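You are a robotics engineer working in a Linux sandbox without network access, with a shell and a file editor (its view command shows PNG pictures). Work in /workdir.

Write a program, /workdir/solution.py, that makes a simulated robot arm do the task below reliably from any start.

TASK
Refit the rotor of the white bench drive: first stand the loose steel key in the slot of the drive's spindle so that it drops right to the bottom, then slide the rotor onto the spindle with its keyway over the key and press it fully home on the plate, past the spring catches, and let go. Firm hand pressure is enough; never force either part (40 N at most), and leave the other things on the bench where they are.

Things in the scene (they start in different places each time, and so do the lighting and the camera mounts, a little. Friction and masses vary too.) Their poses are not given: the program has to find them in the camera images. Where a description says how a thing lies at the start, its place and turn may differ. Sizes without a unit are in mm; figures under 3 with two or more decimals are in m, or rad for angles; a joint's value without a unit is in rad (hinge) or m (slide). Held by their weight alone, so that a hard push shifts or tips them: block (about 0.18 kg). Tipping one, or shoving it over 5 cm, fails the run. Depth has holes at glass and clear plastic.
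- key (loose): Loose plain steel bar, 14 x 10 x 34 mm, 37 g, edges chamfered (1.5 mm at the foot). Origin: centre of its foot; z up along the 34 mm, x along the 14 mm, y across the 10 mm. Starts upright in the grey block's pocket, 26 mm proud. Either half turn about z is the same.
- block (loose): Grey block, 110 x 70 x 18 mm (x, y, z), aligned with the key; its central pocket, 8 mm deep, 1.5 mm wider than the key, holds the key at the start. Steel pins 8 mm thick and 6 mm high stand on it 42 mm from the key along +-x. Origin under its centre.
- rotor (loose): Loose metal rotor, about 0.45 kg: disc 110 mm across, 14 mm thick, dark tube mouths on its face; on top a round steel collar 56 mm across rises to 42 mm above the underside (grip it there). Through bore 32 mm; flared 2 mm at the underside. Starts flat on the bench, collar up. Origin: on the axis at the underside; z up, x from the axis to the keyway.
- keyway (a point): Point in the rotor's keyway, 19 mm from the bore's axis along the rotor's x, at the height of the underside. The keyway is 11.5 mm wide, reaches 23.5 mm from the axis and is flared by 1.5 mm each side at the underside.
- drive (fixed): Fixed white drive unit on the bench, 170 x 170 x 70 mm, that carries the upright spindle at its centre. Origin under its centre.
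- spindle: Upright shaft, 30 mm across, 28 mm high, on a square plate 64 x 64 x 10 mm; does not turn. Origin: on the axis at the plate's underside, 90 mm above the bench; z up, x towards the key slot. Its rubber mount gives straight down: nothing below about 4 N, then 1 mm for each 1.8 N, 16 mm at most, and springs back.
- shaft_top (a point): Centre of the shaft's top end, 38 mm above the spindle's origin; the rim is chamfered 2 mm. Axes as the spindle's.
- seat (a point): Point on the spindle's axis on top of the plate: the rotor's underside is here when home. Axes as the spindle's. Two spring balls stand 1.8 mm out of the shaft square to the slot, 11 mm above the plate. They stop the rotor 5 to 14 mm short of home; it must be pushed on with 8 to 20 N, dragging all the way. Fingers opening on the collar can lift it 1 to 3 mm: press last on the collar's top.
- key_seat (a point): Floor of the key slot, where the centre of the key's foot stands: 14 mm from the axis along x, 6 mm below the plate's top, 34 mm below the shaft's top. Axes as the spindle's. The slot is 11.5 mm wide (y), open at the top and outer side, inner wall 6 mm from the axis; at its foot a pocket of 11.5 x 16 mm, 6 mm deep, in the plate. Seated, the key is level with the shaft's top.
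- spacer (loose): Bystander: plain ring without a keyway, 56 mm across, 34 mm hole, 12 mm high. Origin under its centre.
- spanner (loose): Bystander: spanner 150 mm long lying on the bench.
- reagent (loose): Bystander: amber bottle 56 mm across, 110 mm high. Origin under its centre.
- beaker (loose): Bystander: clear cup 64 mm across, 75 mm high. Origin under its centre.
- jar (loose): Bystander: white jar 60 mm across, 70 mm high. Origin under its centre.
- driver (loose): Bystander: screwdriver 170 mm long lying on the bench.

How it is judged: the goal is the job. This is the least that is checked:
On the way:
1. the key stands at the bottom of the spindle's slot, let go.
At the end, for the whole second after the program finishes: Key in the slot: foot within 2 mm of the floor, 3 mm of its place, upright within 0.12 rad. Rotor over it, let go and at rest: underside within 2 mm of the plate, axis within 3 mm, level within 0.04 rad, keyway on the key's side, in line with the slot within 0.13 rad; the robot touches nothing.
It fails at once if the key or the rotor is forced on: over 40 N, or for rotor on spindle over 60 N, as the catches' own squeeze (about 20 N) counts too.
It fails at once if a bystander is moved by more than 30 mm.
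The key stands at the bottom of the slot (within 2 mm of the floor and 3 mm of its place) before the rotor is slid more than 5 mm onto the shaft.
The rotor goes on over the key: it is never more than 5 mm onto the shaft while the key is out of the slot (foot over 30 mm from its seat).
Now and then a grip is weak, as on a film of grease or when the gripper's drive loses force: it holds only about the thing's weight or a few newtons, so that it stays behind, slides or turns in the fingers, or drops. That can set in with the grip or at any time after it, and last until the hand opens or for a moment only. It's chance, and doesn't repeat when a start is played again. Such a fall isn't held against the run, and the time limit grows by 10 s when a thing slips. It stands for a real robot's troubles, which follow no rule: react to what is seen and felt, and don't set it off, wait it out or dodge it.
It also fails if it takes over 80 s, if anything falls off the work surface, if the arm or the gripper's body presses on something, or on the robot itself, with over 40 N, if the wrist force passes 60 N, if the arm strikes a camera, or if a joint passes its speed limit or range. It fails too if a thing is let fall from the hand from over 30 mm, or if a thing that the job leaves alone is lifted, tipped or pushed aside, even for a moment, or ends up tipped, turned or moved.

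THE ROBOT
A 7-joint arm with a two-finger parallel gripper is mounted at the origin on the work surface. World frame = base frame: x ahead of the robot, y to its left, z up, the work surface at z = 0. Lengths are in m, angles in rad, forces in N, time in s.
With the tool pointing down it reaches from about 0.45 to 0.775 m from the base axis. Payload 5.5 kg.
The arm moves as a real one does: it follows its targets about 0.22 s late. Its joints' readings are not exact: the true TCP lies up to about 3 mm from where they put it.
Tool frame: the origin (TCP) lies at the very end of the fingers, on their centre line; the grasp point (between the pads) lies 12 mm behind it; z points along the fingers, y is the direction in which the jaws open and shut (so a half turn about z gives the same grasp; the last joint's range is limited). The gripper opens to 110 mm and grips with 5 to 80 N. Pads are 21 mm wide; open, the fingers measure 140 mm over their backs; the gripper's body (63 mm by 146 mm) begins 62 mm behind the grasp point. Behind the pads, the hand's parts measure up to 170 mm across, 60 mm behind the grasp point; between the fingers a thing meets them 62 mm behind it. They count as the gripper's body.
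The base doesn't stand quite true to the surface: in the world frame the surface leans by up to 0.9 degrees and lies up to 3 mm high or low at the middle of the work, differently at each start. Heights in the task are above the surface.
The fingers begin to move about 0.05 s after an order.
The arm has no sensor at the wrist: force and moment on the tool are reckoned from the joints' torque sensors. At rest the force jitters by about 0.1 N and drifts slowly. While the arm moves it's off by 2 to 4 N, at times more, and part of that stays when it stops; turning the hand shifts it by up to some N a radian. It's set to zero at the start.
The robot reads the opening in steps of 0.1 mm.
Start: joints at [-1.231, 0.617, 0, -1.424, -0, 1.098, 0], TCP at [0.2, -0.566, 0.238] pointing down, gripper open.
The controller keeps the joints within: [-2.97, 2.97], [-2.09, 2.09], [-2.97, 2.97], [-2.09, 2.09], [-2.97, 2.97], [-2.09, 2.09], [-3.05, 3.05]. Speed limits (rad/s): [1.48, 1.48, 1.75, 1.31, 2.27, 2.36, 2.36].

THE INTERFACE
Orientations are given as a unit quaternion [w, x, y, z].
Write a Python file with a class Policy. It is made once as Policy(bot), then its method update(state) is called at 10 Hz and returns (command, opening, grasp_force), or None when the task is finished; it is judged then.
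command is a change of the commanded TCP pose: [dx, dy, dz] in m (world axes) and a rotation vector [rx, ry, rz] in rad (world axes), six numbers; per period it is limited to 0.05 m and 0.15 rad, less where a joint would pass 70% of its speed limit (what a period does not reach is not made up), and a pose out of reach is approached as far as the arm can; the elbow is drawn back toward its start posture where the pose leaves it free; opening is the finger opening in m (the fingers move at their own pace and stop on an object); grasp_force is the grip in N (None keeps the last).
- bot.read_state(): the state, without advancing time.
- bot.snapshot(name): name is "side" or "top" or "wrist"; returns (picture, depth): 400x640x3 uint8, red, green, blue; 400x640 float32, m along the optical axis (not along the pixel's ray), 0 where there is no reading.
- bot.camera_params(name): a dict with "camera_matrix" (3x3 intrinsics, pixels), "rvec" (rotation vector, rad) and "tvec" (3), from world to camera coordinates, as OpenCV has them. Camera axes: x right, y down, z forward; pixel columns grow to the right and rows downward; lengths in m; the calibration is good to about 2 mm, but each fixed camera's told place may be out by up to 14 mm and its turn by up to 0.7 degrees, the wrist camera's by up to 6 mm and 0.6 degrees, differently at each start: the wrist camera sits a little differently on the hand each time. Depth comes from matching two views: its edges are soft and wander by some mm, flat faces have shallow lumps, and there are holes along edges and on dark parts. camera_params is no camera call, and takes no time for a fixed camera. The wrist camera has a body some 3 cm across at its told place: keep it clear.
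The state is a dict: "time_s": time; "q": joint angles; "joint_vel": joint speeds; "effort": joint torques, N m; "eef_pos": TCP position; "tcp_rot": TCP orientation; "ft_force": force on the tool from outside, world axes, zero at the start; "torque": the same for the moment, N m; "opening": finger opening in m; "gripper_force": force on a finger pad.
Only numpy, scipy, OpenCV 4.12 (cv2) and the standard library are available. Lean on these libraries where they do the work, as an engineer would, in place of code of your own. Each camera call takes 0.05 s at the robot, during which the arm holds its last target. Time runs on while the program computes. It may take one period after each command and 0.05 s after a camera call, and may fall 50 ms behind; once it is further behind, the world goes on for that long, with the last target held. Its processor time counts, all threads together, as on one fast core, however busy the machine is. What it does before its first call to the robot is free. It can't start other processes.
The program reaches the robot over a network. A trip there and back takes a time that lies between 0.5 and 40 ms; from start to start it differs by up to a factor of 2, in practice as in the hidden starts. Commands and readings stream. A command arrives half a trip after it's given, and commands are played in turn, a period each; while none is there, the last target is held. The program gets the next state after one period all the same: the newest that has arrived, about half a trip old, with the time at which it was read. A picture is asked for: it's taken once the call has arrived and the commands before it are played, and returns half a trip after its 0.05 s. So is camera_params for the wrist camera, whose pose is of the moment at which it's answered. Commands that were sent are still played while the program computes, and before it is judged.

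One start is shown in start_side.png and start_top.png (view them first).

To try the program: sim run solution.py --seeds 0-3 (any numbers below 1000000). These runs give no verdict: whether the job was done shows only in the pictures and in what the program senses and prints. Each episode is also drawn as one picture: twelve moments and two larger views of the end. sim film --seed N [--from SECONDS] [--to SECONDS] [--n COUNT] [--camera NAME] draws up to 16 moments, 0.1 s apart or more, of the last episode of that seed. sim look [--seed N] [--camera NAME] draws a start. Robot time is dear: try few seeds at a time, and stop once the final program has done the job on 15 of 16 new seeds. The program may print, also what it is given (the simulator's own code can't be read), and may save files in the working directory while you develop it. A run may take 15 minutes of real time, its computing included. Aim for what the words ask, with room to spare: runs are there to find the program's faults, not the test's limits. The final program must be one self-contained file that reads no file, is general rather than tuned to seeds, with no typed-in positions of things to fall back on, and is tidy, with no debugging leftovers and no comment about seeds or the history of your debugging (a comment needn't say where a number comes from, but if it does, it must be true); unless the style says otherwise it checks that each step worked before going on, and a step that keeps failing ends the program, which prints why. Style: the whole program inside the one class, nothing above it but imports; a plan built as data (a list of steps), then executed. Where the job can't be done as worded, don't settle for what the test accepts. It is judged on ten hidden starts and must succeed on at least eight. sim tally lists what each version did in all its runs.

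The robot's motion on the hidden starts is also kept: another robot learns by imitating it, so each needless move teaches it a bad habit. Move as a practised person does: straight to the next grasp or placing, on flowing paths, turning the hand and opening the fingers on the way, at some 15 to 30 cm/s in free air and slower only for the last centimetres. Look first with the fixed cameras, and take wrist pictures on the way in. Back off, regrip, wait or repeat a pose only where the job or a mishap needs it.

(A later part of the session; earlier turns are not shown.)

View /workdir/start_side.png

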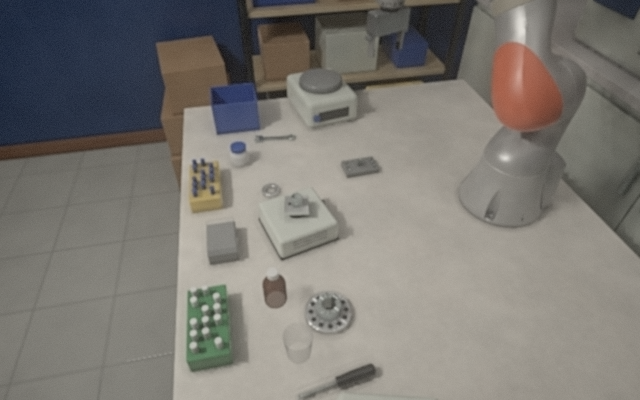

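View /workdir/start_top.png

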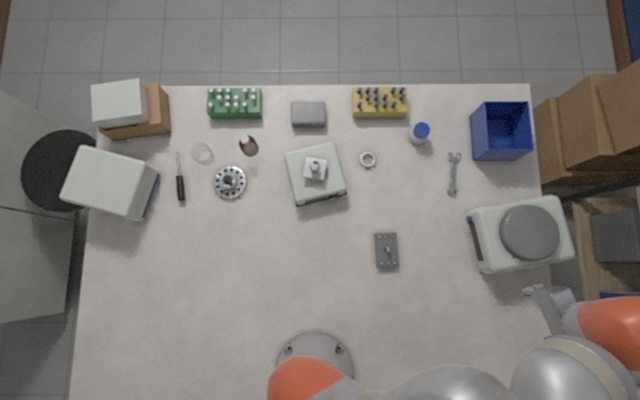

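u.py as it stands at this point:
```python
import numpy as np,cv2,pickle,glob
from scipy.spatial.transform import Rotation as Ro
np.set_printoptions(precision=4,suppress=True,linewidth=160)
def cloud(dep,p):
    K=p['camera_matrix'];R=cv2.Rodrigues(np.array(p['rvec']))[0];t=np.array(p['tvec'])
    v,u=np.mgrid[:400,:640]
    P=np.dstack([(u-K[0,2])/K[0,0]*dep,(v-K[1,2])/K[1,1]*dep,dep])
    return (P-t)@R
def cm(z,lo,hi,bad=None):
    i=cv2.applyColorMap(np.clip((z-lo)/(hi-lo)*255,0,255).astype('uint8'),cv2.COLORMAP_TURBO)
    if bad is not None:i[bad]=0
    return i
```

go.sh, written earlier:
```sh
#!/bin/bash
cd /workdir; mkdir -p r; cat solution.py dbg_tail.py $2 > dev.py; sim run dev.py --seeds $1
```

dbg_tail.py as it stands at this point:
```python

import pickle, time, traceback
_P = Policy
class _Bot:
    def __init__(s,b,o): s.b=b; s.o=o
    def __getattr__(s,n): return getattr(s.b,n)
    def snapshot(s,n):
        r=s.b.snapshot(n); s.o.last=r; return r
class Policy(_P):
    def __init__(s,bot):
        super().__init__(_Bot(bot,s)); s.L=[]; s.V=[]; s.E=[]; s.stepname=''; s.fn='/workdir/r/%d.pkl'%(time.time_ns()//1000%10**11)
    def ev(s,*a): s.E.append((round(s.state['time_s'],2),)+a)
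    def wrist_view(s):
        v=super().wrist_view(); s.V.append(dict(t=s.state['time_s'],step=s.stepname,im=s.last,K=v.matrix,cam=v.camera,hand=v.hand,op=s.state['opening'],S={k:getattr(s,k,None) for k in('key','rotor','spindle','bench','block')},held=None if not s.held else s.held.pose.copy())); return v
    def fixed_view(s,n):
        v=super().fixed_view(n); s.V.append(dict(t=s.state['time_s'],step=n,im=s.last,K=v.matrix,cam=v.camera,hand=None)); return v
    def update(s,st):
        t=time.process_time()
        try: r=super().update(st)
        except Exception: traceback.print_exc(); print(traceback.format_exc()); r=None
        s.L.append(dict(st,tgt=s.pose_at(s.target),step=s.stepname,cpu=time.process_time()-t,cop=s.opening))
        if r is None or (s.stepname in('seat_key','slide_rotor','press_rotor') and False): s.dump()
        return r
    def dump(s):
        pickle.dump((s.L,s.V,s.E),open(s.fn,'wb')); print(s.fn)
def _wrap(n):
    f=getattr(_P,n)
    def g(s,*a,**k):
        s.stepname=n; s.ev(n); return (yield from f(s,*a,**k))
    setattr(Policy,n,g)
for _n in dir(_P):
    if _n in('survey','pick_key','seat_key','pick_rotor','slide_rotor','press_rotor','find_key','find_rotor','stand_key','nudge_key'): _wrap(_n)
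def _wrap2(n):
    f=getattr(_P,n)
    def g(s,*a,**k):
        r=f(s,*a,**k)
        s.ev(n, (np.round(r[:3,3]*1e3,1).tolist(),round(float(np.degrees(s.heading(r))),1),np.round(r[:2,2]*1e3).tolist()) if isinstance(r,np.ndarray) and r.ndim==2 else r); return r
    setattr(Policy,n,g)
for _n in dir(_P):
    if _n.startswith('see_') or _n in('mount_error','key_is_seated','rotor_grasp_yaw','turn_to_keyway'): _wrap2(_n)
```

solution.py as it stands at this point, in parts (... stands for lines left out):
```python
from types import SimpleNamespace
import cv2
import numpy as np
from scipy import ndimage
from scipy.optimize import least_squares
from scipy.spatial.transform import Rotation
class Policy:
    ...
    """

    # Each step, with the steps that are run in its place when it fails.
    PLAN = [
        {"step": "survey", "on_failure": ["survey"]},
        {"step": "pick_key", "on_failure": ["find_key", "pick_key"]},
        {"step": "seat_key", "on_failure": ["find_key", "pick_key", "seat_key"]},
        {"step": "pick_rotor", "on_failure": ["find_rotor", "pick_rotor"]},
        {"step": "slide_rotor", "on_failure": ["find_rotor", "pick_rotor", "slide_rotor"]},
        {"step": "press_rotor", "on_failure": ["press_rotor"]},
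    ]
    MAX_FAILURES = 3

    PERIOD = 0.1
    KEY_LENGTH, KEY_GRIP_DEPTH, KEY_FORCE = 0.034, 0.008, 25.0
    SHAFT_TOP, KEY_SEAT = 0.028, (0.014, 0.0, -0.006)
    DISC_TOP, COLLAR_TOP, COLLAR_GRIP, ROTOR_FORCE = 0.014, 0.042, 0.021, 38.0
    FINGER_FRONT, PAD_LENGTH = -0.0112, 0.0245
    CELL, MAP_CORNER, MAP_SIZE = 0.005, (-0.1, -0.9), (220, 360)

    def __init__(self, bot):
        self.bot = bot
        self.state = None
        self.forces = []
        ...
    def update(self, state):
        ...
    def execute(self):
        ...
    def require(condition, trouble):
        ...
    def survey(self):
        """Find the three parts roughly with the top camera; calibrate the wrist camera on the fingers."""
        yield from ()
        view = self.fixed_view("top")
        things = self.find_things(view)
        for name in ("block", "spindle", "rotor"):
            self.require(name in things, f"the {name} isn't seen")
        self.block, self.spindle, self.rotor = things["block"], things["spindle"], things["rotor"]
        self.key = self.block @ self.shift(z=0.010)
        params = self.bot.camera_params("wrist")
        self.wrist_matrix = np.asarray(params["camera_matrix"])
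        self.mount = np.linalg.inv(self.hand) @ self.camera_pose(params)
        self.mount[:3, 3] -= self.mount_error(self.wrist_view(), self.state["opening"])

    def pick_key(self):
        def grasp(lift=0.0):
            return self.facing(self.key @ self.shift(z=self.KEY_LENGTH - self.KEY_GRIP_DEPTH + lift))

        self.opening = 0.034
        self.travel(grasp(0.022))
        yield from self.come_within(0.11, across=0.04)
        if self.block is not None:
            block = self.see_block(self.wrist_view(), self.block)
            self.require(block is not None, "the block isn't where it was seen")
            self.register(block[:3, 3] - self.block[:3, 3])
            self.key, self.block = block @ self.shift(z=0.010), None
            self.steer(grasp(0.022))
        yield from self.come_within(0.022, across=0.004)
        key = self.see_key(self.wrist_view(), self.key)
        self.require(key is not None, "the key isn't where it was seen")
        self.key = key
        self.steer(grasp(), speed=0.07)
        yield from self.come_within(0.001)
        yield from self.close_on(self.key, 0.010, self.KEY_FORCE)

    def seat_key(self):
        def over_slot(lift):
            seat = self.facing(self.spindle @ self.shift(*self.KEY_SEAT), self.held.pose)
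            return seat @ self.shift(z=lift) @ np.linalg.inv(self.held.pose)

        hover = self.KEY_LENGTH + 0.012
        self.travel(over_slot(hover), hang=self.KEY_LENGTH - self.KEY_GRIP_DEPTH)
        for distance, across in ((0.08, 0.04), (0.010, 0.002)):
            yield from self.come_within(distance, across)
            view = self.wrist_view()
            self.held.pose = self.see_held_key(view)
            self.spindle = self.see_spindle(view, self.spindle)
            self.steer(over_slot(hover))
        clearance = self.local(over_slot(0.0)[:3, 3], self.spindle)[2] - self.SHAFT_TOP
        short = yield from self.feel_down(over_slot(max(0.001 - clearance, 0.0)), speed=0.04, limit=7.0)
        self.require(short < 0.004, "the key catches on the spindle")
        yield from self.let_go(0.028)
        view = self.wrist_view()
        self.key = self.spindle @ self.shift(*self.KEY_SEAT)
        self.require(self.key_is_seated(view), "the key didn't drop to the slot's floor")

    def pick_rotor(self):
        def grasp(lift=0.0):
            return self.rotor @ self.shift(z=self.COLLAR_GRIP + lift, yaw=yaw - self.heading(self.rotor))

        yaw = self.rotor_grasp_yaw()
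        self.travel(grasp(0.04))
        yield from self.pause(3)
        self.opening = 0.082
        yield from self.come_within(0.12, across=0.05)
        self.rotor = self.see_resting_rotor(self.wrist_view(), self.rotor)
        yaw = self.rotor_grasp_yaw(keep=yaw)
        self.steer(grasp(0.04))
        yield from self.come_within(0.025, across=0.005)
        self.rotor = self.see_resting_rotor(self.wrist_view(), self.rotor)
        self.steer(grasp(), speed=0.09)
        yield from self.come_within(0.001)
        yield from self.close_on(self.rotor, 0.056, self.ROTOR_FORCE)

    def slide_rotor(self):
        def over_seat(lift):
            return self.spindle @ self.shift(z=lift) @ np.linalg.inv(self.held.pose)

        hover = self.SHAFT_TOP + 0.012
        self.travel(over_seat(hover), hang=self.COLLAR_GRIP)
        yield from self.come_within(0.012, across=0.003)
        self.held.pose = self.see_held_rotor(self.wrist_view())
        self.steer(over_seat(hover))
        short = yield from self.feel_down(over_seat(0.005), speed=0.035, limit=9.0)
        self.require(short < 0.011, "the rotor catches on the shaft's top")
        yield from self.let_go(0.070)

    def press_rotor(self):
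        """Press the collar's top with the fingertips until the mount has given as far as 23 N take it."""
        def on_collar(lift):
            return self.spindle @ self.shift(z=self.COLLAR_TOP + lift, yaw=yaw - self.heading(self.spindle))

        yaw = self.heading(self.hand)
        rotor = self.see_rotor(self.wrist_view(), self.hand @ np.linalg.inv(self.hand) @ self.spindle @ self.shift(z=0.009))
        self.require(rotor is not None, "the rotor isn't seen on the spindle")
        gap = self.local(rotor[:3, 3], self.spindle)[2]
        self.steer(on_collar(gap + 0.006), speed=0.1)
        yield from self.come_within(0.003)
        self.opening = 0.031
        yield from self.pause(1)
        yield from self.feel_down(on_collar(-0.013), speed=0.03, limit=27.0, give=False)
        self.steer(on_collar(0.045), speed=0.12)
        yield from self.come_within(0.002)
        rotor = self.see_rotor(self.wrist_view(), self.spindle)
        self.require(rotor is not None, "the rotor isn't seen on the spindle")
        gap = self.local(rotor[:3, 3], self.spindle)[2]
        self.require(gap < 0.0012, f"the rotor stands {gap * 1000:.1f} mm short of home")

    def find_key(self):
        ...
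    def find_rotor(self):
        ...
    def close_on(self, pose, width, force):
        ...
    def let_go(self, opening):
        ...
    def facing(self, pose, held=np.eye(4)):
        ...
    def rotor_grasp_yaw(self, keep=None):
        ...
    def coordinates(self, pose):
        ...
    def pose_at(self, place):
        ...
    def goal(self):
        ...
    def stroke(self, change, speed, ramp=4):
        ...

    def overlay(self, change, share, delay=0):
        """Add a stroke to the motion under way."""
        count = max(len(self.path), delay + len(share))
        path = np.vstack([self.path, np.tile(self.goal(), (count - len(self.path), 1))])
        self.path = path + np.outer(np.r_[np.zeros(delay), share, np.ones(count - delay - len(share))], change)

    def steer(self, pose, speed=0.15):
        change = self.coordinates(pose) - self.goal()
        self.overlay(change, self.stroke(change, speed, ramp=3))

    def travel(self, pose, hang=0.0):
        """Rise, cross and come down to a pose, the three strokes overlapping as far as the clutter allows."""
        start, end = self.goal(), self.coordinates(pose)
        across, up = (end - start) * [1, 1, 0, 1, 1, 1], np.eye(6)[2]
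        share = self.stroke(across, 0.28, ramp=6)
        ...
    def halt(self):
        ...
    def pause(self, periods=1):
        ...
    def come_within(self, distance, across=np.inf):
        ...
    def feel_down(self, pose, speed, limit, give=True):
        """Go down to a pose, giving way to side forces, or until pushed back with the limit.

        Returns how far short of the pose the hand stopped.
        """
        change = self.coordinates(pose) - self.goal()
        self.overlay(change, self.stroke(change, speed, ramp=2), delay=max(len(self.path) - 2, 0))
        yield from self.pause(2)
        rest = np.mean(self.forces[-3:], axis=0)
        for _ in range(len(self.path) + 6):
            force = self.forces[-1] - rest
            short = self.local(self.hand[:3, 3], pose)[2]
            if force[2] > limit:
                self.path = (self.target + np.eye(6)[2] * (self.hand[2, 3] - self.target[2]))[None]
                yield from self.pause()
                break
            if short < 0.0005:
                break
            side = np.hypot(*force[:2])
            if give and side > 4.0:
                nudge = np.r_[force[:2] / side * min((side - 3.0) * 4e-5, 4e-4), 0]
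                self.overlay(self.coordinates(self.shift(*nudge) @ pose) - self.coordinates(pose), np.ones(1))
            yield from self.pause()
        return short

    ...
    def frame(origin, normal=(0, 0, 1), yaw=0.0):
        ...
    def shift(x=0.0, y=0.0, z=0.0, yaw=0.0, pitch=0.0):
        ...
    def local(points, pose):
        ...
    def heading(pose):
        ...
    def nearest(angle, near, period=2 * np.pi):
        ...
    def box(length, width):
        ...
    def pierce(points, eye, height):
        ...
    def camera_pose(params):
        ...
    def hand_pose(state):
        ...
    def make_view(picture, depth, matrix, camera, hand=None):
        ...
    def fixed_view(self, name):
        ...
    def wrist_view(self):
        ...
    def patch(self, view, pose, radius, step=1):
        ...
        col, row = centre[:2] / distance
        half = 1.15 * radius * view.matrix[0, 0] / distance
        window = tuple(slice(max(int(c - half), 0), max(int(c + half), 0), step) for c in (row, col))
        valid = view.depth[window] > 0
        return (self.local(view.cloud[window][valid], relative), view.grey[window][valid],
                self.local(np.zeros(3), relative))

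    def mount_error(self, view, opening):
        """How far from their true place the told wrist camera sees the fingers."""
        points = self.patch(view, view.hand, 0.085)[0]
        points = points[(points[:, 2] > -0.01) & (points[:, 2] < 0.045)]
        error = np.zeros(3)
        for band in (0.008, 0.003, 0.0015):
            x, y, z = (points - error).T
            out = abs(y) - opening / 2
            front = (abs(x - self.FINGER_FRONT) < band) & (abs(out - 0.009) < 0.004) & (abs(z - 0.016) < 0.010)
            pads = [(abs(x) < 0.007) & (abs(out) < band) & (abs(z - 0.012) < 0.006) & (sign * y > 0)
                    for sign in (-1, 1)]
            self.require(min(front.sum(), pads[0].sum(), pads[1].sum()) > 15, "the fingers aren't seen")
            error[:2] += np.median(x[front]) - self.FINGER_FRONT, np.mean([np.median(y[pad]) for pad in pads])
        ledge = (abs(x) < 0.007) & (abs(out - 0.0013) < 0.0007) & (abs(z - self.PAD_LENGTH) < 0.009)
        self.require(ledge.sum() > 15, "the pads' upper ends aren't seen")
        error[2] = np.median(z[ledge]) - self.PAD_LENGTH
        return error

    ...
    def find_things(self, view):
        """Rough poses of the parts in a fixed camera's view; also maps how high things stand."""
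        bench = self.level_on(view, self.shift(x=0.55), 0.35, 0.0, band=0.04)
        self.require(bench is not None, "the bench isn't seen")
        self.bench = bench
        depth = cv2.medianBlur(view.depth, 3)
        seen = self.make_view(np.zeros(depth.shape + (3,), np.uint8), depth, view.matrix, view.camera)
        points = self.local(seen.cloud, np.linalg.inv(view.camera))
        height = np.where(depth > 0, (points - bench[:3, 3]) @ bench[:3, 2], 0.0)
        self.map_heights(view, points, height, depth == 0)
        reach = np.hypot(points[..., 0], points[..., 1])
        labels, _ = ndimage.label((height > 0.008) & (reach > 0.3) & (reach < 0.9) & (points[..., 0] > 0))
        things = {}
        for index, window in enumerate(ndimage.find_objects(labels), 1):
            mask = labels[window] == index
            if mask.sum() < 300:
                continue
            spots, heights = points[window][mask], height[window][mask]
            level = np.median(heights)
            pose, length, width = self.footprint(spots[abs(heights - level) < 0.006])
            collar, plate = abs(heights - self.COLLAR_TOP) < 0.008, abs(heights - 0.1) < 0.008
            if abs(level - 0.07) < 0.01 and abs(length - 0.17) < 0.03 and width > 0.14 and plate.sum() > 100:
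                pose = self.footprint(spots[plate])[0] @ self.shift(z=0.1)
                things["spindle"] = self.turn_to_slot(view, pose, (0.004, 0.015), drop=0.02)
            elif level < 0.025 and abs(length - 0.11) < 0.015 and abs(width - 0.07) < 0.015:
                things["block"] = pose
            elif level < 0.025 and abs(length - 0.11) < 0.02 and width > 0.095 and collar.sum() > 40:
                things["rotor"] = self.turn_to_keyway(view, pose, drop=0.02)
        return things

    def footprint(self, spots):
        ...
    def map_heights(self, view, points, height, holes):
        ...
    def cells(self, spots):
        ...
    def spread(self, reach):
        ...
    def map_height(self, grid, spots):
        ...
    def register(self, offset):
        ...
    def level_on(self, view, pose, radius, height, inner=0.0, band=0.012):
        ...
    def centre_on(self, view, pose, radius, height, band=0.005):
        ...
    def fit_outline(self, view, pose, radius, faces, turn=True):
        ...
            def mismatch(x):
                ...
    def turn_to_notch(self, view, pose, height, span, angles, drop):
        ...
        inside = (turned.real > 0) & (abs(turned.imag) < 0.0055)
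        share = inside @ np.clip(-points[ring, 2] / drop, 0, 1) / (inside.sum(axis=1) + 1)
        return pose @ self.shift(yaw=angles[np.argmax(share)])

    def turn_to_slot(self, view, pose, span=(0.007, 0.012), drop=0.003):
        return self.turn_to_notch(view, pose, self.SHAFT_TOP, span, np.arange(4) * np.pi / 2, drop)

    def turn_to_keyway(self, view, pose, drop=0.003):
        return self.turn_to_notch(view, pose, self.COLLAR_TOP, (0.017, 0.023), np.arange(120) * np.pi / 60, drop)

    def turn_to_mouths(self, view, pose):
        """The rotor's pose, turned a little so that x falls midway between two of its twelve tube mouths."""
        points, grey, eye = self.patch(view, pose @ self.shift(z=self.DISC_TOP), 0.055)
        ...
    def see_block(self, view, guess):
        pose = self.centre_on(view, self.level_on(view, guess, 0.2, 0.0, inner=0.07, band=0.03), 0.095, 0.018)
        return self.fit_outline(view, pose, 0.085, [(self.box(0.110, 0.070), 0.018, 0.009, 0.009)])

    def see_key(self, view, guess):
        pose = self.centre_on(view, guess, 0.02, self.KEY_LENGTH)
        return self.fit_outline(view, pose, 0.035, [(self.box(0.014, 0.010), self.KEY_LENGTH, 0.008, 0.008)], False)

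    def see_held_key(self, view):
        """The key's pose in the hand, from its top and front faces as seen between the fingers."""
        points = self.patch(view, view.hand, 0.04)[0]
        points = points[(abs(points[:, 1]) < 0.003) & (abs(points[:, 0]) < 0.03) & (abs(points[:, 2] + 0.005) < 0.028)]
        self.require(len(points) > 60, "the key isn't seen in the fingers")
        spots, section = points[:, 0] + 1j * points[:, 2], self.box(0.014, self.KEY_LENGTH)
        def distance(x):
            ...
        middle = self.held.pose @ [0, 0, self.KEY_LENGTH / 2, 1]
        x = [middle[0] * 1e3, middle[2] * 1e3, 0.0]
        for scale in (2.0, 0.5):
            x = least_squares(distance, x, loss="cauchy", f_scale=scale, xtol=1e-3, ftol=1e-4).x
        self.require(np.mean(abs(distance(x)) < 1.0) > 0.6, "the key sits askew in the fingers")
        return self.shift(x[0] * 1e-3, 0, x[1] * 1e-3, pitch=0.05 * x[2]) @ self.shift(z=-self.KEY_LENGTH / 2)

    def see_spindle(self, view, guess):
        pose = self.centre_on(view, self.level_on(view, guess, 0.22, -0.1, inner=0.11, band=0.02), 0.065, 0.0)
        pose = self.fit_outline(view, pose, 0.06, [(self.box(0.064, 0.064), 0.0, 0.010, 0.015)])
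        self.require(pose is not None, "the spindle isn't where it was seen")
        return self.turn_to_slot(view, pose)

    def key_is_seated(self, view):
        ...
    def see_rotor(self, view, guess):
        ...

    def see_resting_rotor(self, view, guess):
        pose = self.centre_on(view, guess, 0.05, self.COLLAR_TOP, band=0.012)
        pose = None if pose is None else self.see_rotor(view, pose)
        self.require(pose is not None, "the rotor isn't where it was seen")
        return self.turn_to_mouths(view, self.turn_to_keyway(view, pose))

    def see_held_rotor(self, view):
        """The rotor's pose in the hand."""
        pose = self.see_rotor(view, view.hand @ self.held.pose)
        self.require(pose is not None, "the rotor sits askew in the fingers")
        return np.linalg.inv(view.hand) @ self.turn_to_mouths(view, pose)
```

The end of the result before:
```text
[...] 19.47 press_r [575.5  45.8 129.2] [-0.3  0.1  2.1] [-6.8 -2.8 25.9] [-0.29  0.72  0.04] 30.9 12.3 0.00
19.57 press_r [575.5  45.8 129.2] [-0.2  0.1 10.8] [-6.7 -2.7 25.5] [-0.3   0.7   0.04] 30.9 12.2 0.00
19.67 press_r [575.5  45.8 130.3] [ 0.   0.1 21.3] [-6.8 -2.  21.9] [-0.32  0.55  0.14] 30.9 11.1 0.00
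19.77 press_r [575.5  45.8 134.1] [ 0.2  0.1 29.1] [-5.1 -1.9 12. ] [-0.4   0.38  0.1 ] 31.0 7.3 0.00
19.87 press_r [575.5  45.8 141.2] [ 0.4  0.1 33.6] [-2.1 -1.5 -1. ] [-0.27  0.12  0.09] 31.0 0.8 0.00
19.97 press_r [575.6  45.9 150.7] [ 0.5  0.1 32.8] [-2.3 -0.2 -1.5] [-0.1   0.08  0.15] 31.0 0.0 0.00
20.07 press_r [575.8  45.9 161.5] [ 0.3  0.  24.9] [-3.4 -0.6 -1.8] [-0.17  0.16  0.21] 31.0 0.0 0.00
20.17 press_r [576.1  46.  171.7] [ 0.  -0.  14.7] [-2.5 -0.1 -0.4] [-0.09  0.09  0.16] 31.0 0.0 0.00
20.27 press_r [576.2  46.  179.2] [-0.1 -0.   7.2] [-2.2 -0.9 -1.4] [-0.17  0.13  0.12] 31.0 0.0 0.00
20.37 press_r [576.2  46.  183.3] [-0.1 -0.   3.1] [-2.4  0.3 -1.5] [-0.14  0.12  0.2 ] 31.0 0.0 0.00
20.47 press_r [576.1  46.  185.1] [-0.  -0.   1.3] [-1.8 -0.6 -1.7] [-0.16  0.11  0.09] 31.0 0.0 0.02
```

```bash
cd /workdir; cat > pv.py <<'E'
from u import *
import sys
f=sys.argv[1] if '.pkl' in sys.argv[1] else sorted(glob.glob('r/*.pkl'))[int(sys.argv[1])]
L,V,E=pickle.load(open(f,'rb'))
t0,t1=(float(sys.argv[2]),float(sys.argv[3])) if len(sys.argv)>2 else (0.01,99)
ims=[]
for v in V:
    if not t0<=v['t']<=t1: continue
    im=cv2.convertScaleAbs(v['im'][0][...,::-1],alpha=1.4)
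    if v['hand'] is not None and len(sys.argv)<5: im=cv2.resize(im[130:330,180:500],(640,400),interpolation=cv2.INTER_CUBIC)
    cv2.putText(im,'%s %.1f'%(v['step'],v['t']),(5,20),0,.7,(0,255,255),2);ims.append(im)
while len(ims)%3: ims.append(ims[0]*0)
cv2.imwrite('m.png',np.vstack([np.hstack(ims[i:i+3]) for i in range(0,len(ims),3)]))
E
python3 pv.py -1
```

View /workdir/m.png

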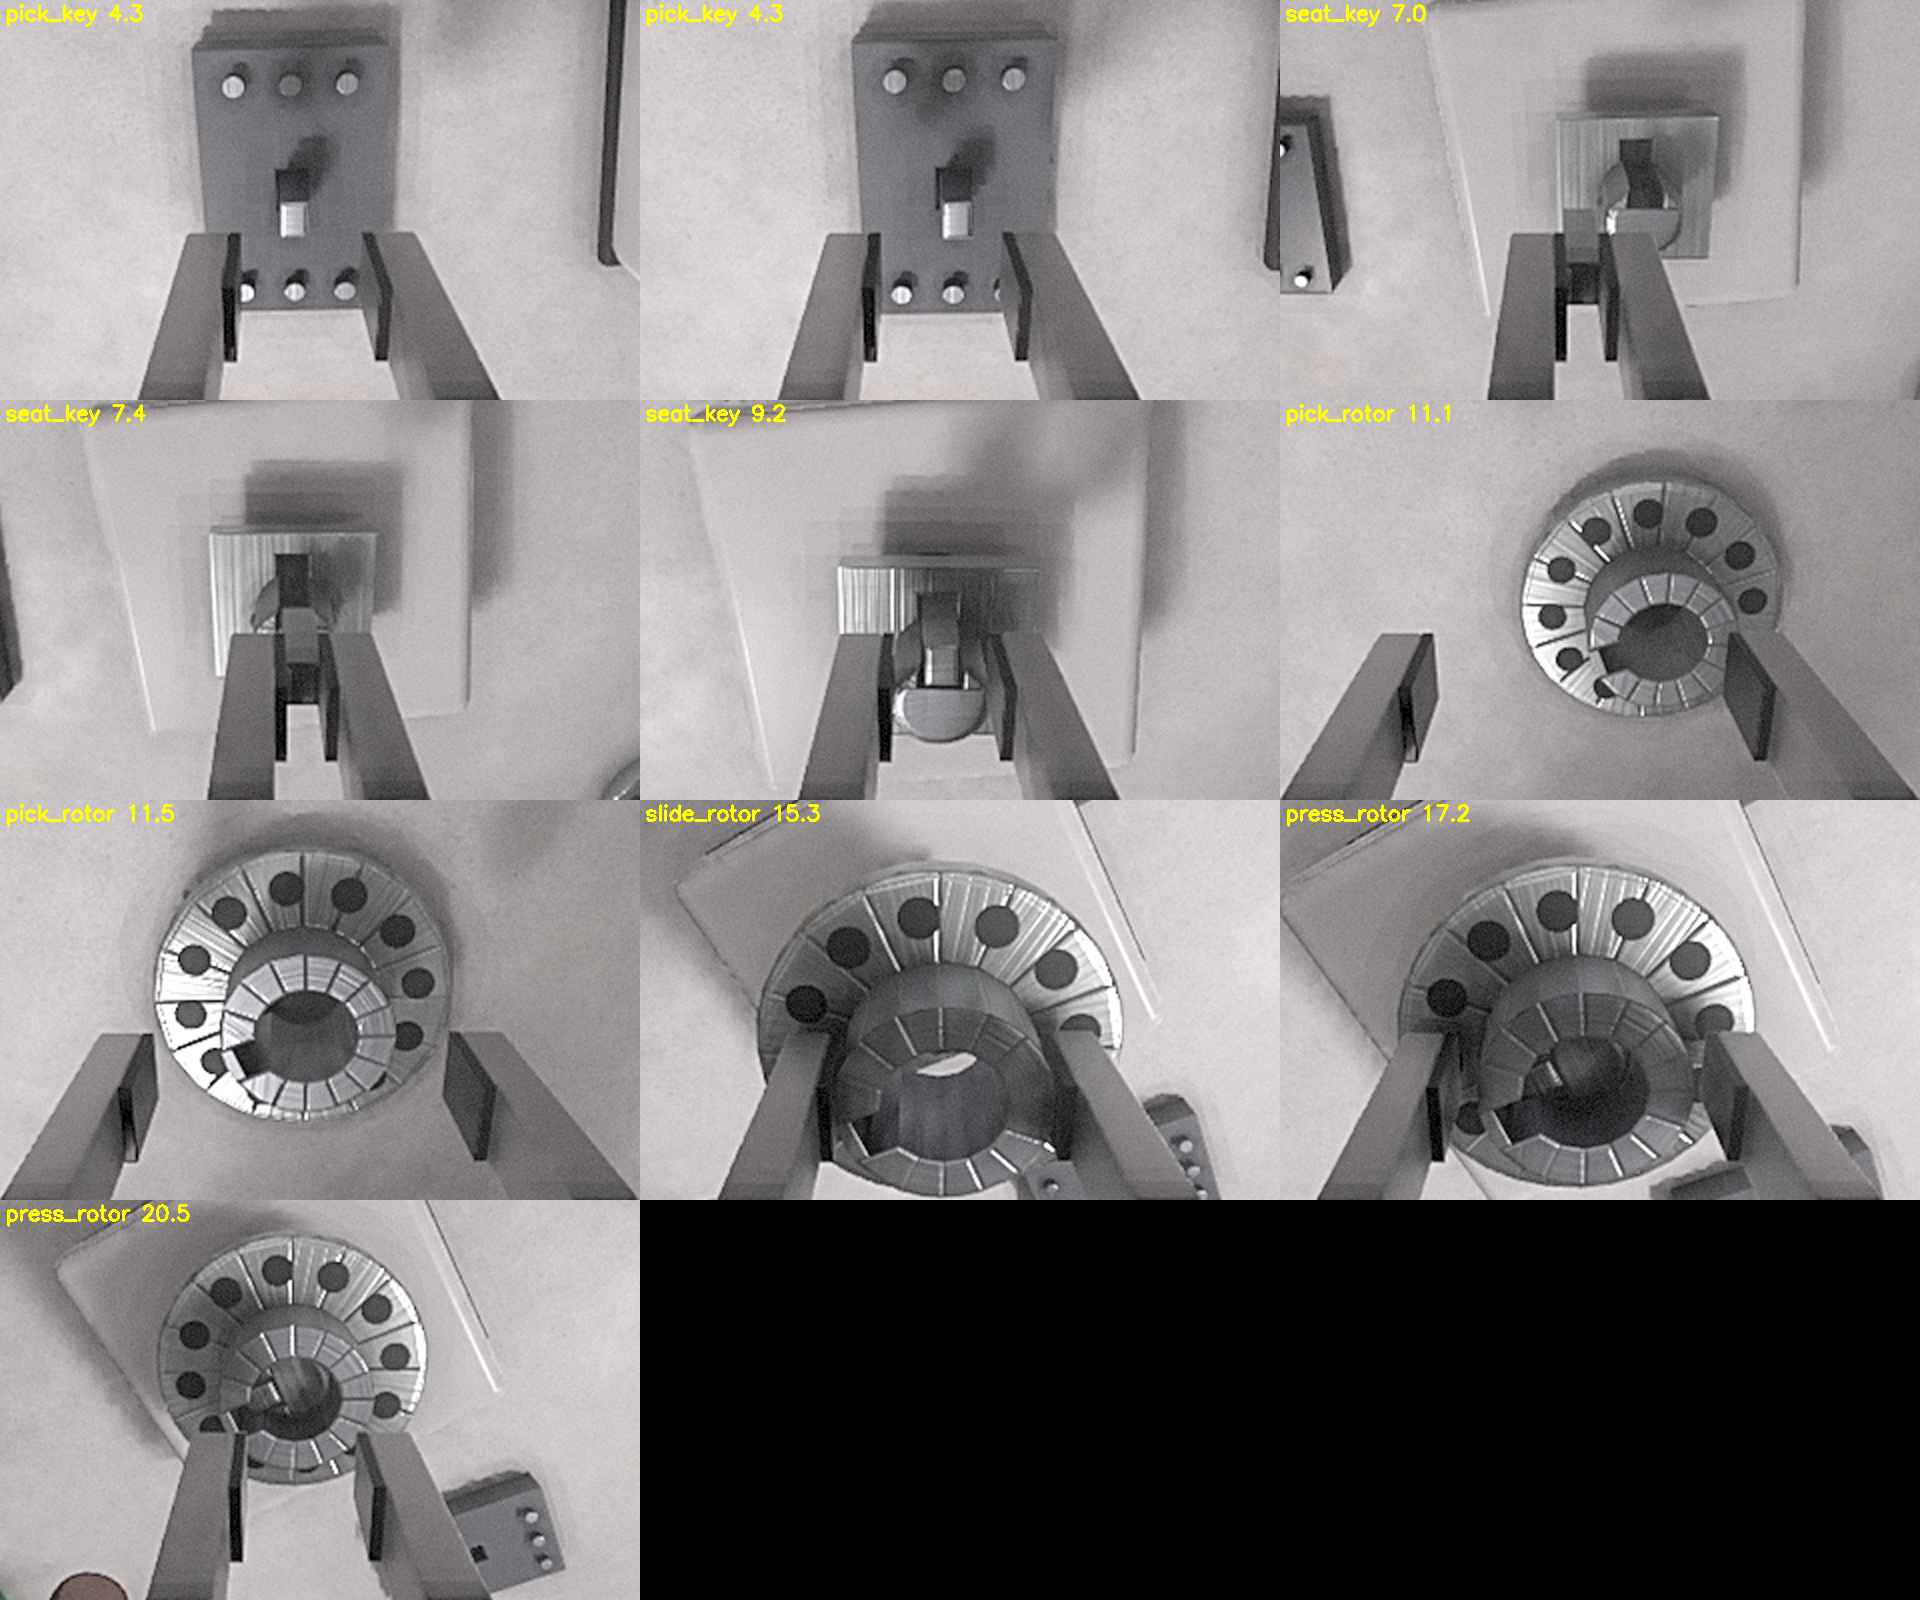

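```bash
cd /workdir; python3 - <<'E'
s=open('solution.py').read()
def R(a,b,n=1):
    global s
    assert s.count(a)>=1,a
    s=s.replace(a,b)
R("-0.0112, 0.0245","-0.0112, 0.0265")
R("PAD_LENGTH","PAD_LEDGE")
R("yield from self.come_within(0.11, across=0.04)","yield from self.come_within(0.20, across=0.13)")
R("yield from self.come_within(0.022, across=0.004)","yield from self.come_within(0.03, across=0.015)")
R("yield from self.come_within(0.12, across=0.05)","yield from self.come_within(0.17, across=0.11)")
R("yield from self.come_within(0.025, across=0.005)","yield from self.come_within(0.04, across=0.025)")
R("""        hover = self.KEY_LENGTH + 0.012
        self.travel(over_slot(hover), hang=self.KEY_LENGTH - self.KEY_GRIP_DEPTH)
        for distance, across in ((0.08, 0.04), (0.010, 0.002)):
            yield from self.come_within(distance, across)
""","""        hover = self.KEY_LENGTH + 0.006
        self.travel(over_slot(hover + 0.022), hang=self.KEY_LENGTH - self.KEY_GRIP_DEPTH)
        self.follow_on(over_slot(hover), speed=0.045)
        for distance, across in ((0.15, 0.11), (0.025, 0.004)):
            yield from self.come_within(distance, across)
""")
R("""        hover = self.SHAFT_TOP + 0.012
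        self.travel(over_seat(hover), hang=self.COLLAR_GRIP)
        yield from self.come_within(0.012, across=0.003)
""","""        hover = self.SHAFT_TOP + 0.016
        self.travel(over_seat(hover), hang=self.COLLAR_GRIP)
        yield from self.come_within(0.035)
""")
R("""    def steer(self, pose, speed=0.15):
        change = self.coordinates(pose) - self.goal()
        self.overlay(change, self.stroke(change, speed, ramp=3))
""","""    def steer(self, pose, speed=0.06):
        \"\"\"Bend the motion under way so that it ends at this pose.\"\"\"
        change = self.coordinates(pose) - self.goal()
        self.overlay(change, self.stroke(change, speed, ramp=3))

    def follow_on(self, pose, speed):
        \"\"\"Go on to this pose as the motion under way runs out.\"\"\"
        change = self.coordinates(pose) - self.goal()
        self.overlay(change, self.stroke(change, speed, ramp=2), delay=max(len(self.path) - 1, 0))
""")
R("""        change = self.coordinates(pose) - self.goal()
        self.overlay(change, self.stroke(change, speed, ramp=2), delay=max(len(self.path) - 2, 0))
        yield from self.pause(2)
""","""        lead = len(self.path)
        self.follow_on(pose, speed)
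        yield from self.pause(max(lead, 2))
""")
R("self.hand @ np.linalg.inv(self.hand) @ ","")
open('solution.py','w').write(s)
s=open('dbg_tail.py').read()
R("if r is None or (s.stepname in('seat_key','slide_rotor','press_rotor') and False): s.dump()","s.dump()")
R("pickle.dump((s.L,s.V,s.E),open(s.fn,'wb')); print(s.fn)","""if not hasattr(s,'f'): s.f=open(s.fn,'wb'); print(s.fn)
        pickle.dump((s.L,s.V,s.E),s.f); s.f.flush(); s.L=[];s.V=[];s.E=[]""")
open('dbg_tail.py','w').write(s)
open('u.py','a').write('''
def load(f):
    L,V,E=[],[],[];h=open(f,'rb')
    while True:
        try:a,b,c=pickle.load(h)
        except EOFError:return L,V,E
        L+=a;V+=b;E+=c
''')
for n in('show.py','pv.py'):
    s=open(n).read();R("pickle.load(open(f,'rb'))","load(f)");open(n,'w').write(s)
E
cat > summ.py <<'E'
from u import *
import sys
for f in sorted(glob.glob('r/*.pkl'))[-int(sys.argv[1]):]:
    L,V,E=load(f);g=lambda n:[e[2] for e in E if e[1]==n]
    print(f,'T %.1f'%L[-1]['time_s'],'cpu %.2f'%max(l['cpu'] for l in L),'mount',g('mount_error')[0]*1e3,'sp',g('see_spindle')[-1:])
    print('   key',g('see_held_key')[-1:],'rot',g('see_held_rotor'),'kw',[k[1] for k in g('turn_to_keyway')],'end',g('see_rotor')[-2:])
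    for st,ws in(('seat_key',.01),('slide_rotor',.056)):
        X=[l for l in L if l['step']==st and l['cop']==0]
        if X:
            F=np.array([l['ft_force'] for l in X]);n=min(len(F),16);G=[l['gripper_force'] for l in X]
            print('  ',st,'dF',(F[-n+3:]-F[-n:-n+3].mean(0)).min(0).round(1),(F[-n+3:]-F[-n:-n+3].mean(0)).max(0).round(1),'grip min',min(G),'op',min(l['opening'] for l in X))
    X=np.array([l['ft_force'] for l in L if l['step']=='press_rotor'])
    if len(X):print('   press',(X[X[:,2].argmax()]-X[:8].mean(0)).round(1))
E
./go.sh 2-9; python3 summ.py 8
```

```text
seed 2: ran (20.33 s)
  peaks (forces smoothed over 0.04 s; joint_speed as a share of its limit): {'wrist_N': 21.04, 'joint_speed': 0.52}
  printed:
    /workdir/r/21588062572.pkl
    19.0 s: the rotor is home over the key.
seed 3: ran (19.74 s)
  peaks (forces smoothed over 0.04 s; joint_speed as a share of its limit): {'wrist_N': 22.22, 'joint_speed': 0.35}
  printed:
    /workdir/r/21588133409.pkl
    18.4 s: the rotor is home over the key.
seed 4: ran (21.63 s)
  peaks (forces smoothed over 0.04 s; joint_speed as a share of its limit): {'wrist_N': 21.41, 'joint_speed': 0.42}
  printed:
    /workdir/r/21588155941.pkl
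    20.3 s: the rotor is home over the key.
seed 5: ran (18.72 s)
  peaks (forces smoothed over 0.04 s; joint_speed as a share of its limit): {'wrist_N': 21.2, 'joint_speed': 0.48}
  printed:
    /workdir/r/21588028521.pkl
    17.4 s: the rotor is home over the key.
seed 6: ran (22.75 s)
  peaks (forces smoothed over 0.04 s; joint_speed as a share of its limit): {'wrist_N': 20.6, 'joint_speed': 0.52}
  printed:
    /workdir/r/21609927449.pkl
    21.4 s: the rotor is home over the key.
seed 7: ran (22.32 s)
  peaks (forces smoothed over 0.04 s; joint_speed as a share of its limit): {'wrist_N': 21.21, 'joint_speed': 0.33}
  printed:
    /workdir/r/21610701003.pkl
    21.0 s: the rotor is home over the key.
seed 8: ran (19.85 s)
  peaks (forces smoothed over 0.04 s; joint_speed as a share of its limit): {'wrist_N': 21.88, 'joint_speed': 0.5}
  printed:
    /workdir/r/21614338700.pkl
    18.5 s: the rotor is home over the key.
seed 9: ran (21.02 s)
  peaks (forces smoothed over 0.04 s; joint_speed as a share of its limit): {'wrist_N': 22.26, 'joint_speed': 0.52}
  printed:
    /workdir/r/21614471945.pkl
    19.7 s: the rotor is home over the key.
seed 2 drawn, picture: /workdir/pics/film_16_2.png
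seed 3 drawn, picture: /workdir/pics/film_16_3.png
seed 4 drawn, picture: /workdir/pics/film_16_4.png
seed 5 drawn, picture: /workdir/pics/film_16_5.png
seed 6 drawn, picture: /workdir/pics/film_16_6.png
seed 7 drawn, picture: /workdir/pics/film_16_7.png
seed 8 drawn, picture: /workdir/pics/film_16_8.png
seed 9 drawn, picture: /workdir/pics/film_16_9.png
8 run
r/21588028521.pkl T 17.4 cpu 0.09 mount [-4.1464  2.3352 -2.4663] sp [([472.8, 131.7, 102.0], -32.8, [2.0, -11.0])]
   key [([-0.4, 0.0, -25.9], 0.0, [17.0, 0.0])] rot [([-0.3, -0.1, -19.8], 87.2, [0.0, -0.0])] kw [-112.5, -28.5, -105.7] end [([472.9, 131.8, 101.1], -32.8, [1.0, -7.0]), ([472.9, 131.6, 101.1], -32.8, [0.0, -9.0])]
   seat_key dF [-1.  -1.2 -0.4] [0.8 1.2 1.1] grip min 24.99312859858037 op 0.009680000000000001
   slide_rotor dF [-1.1 -1.4 -0.7] [0.7 0.4 4.7] grip min 37.99603291504354 op 0.055330000000000004
   press [-4.3 -1.7 20.9]
r/21588062572.pkl T 19.0 cpu 0.10 mount [3.9634 1.5313 0.5551] sp [([603.6, -33.7, 100.9], -37.5, [2.0, -4.0])]
   key [([0.0, 0.0, -26.0], 0.0, [-3.0, 0.0])] rot [([0.1, -0.1, -21.5], 31.5, [-2.0, -0.0])] kw [-176.0, 169.0, 169.0] end [([604.4, -33.7, 101.1], -37.5, [-37.0, 15.0]), ([604.8, -33.5, 100.4], -37.5, [-7.0, -9.0])]
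   seat_key dF [-1.1 -0.5 -0.9] [1.6 1.  0.8] grip min 24.97770574875176 op 0.009680000000000001
   slide_rotor dF [-1.3 -0.8  0.4] [2.5 1.5 6.7] grip min 37.98823097575223 op 0.055220000000000005
   press [-4.6  0.  21.1]
r/21588133409.pkl T 18.4 cpu 0.09 mount [-0.524   0.9697  2.7346] sp [([591.1, -78.3, 99.0], -17.5, [-12.0, -7.0])]
   key [([0.1, 0.0, -25.8], 0.0, [-5.0, 0.0])] rot [([-0.4, 0.0, -21.2], 143.3, [-1.0, -1.0])] kw [-25.2, -13.2, -13.2] end [([592.0, -78.8, 100.2], -17.5, [-34.0, 0.0]), ([591.0, -78.8, 99.0], -17.5, [-9.0, -4.0])]
   seat_key dF [-1.  -0.  -0.5] [0.5 1.  1.4] grip min 24.996063478756696 op 0.009680000000000001
   slide_rotor dF [-1.3 -2.6 -0.8] [ 0.4 -0.2  6. ] grip min 37.99076086065497 op 0.055220000000000005
   press [-5.9  1.  23.8]
r/21588155941.pkl T 20.3 cpu 0.09 mount [-0.9907  0.9391 -4.5134] sp [([569.5, 57.0, 103.8], -30.9, [12.0, 1.0])]
   key [([0.4, 0.0, -26.1], 0.0, [-6.0, 0.0])] rot [([-0.3, 0.0, -21.1], 36.3, [-2.0, -1.0])] kw [155.9, 158.9, 160.6] end [([569.9, 56.7, 104.5], -30.9, [-19.0, 8.0]), ([569.7, 56.5, 103.4], -30.9, [7.0, 12.0])]
   seat_key dF [ 0.2 -1.8  0.2] [2.  0.8 1.5] grip min 24.996701404452324 op 0.009680000000000001
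   slide_rotor dF [-1.  -1.1 -0.5] [1.5 0.8 5.7] grip min 37.99234334677749 op 0.055220000000000005
   press [-5.3 -0.9 22.5]
r/21609927449.pkl T 21.4 cpu 0.07 mount [-0.2478  2.5647  4.8234] sp [([511.2, 48.3, 104.5], -13.6, [15.0, -5.0])]
   key [([-0.7, 0.0, -26.0], 0.0, [12.0, 0.0])] rot [([-0.2, 0.0, -21.3], 49.5, [-0.0, 1.0])] kw [163.2, 172.2, 173.4] end [([511.1, 48.2, 102.9], -13.6, [10.0, 8.0]), ([511.1, 47.9, 103.3], -13.6, [11.0, 6.0])]
   seat_key dF [-1.5 -0.8 -0.4] [1.1 0.4 1.5] grip min 24.997944950591773 op 0.009680000000000001
   slide_rotor dF [-1.4 -2.1 -0.5] [0.5 0.3 5. ] grip min 37.99514081678353 op 0.055330000000000004
   press [-3.9  0.2 22.5]
r/21610701003.pkl T 21.0 cpu 0.08 mount [-0.0142 -0.8798  1.4736] sp [([634.1, -62.3, 102.9], 10.8, [0.0, -6.0])]
   key [([-0.5, 0.0, -25.5], 0.0, [-0.0, 0.0])] rot [([-0.4, 0.1, -21.3], 106.6, [1.0, 1.0])] kw [-62.1, 33.9, -53.1] end [([635.4, -61.7, 103.6], 10.8, [-38.0, -10.0]), ([635.1, -62.5, 102.4], 10.8, [-8.0, -0.0])]
   seat_key dF [-0.8 -0.3 -0.7] [0.7 1.7 1.3] grip min 24.99774070456624 op 0.009680000000000001
   slide_rotor dF [-1.  -0.9 -1.1] [2.9 1.4 6.4] grip min 37.99009737500455 op 0.055220000000000005
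   press [-5.   1.6 20.7]
r/21614338700.pkl T 18.5 cpu 0.09 mount [ 1.4268 -1.1755  1.8175] sp [([548.3, -7.5, 100.9], 0.4, [9.0, 10.0])]
   key [([-0.1, 0.0, -25.7], 0.0, [-8.0, 0.0])] rot [([-0.3, -0.3, -20.2], 80.2, [1.0, 1.0])] kw [-84.1, -69.1, -70.5] end [([548.5, -6.1, 102.1], 0.4, [-1.0, -41.0]), ([548.9, -6.8, 100.5], 0.4, [-2.0, 7.0])]
   seat_key dF [-0.7 -0.1 -1.2] [1.  1.8 0.4] grip min 24.967601085081697 op 0.009680000000000001
   slide_rotor dF [-0.4 -0.9 -0.8] [1.4 2.4 5. ] grip min 37.98662931517356 op 0.055330000000000004
   press [-5.   1.4 22.8]
r/21614471945.pkl T 19.7 cpu 0.07 mount [-0.2508  3.3116  1.9291] sp [([656.8, -65.8, 100.2], 31.6, [5.0, 8.0])]
   key [([0.1, 0.0, -25.0], 0.0, [-2.0, 0.0])] rot [([0.7, -0.1, -21.1], 103.2, [-0.0, 1.0])] kw [-103.2, -106.1, -110.8] end [([656.5, -65.7, 102.5], 31.6, [-30.0, 34.0]), ([656.2, -65.3, 100.1], 31.6, [9.0, 4.0])]
   seat_key dF [-0.4 -1.2 -0.4] [1.3 0.2 0.9] grip min 24.998951515881345 op 0.009680000000000001
   slide_rotor dF [-1.4 -1.1 -0.7] [0.3 1.1 6.6] grip min 37.991901088971645 op 0.055220000000000005
   press [-5.5  1.3 22.9]
```

```bash
cd /workdir; cat > a4.py <<'E'
from u import *
from solution import Policy
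S=Policy(None);ims=[]
for f in sorted(glob.glob('r/*.pkl'))[-8:]:
    L,V,E=load(f);v=V[-1];w=S.make_view(*v['im'],v['K'],v['cam'],v['hand'])
    P=S.see_rotor(w,v['S']['spindle']);q=S.patch(w,P@S.shift(z=.028),.03)[0]*1e3
    m=(np.hypot(q[:,0],q[:,1])<11)&(q[:,0]<4);k=(abs(q[:,0]-14)<5)&(abs(q[:,1])<3)
    print(f,'shaft',m.sum(),np.median(q[m,2]).round(2),'key',k.sum(),np.median(q[k,2]).round(2) if k.any() else None)
    r=[]
    for v in [v for v in V if v['step']=='pick_rotor']:
        r.append(v['im'][0][100:340,160:480,::-1])
    ims.append(np.hstack(r))
cv2.imwrite('m.png',cv2.convertScaleAbs(np.vstack([np.hstack(ims[i:i+2]) for i in range(0,8,2)]),alpha=1.4))
E
python3 a4.py
```

View /workdir/m.png

```text
r/21588028521.pkl shaft 395 -0.01 key 99 0.39
r/21588062572.pkl shaft 373 -0.13 key 82 -0.29
r/21588133409.pkl shaft 433 -0.25 key 68 0.15
r/21588155941.pkl shaft 404 -0.11 key 84 -0.27
r/21609927449.pkl shaft 431 -0.07 key 94 -0.27
r/21610701003.pkl shaft 422 -0.13 key 97 0.27
r/21614338700.pkl shaft 424 -0.08 key 86 -0.0
r/21614471945.pkl shaft 422 -0.15 key 99 0.78
```

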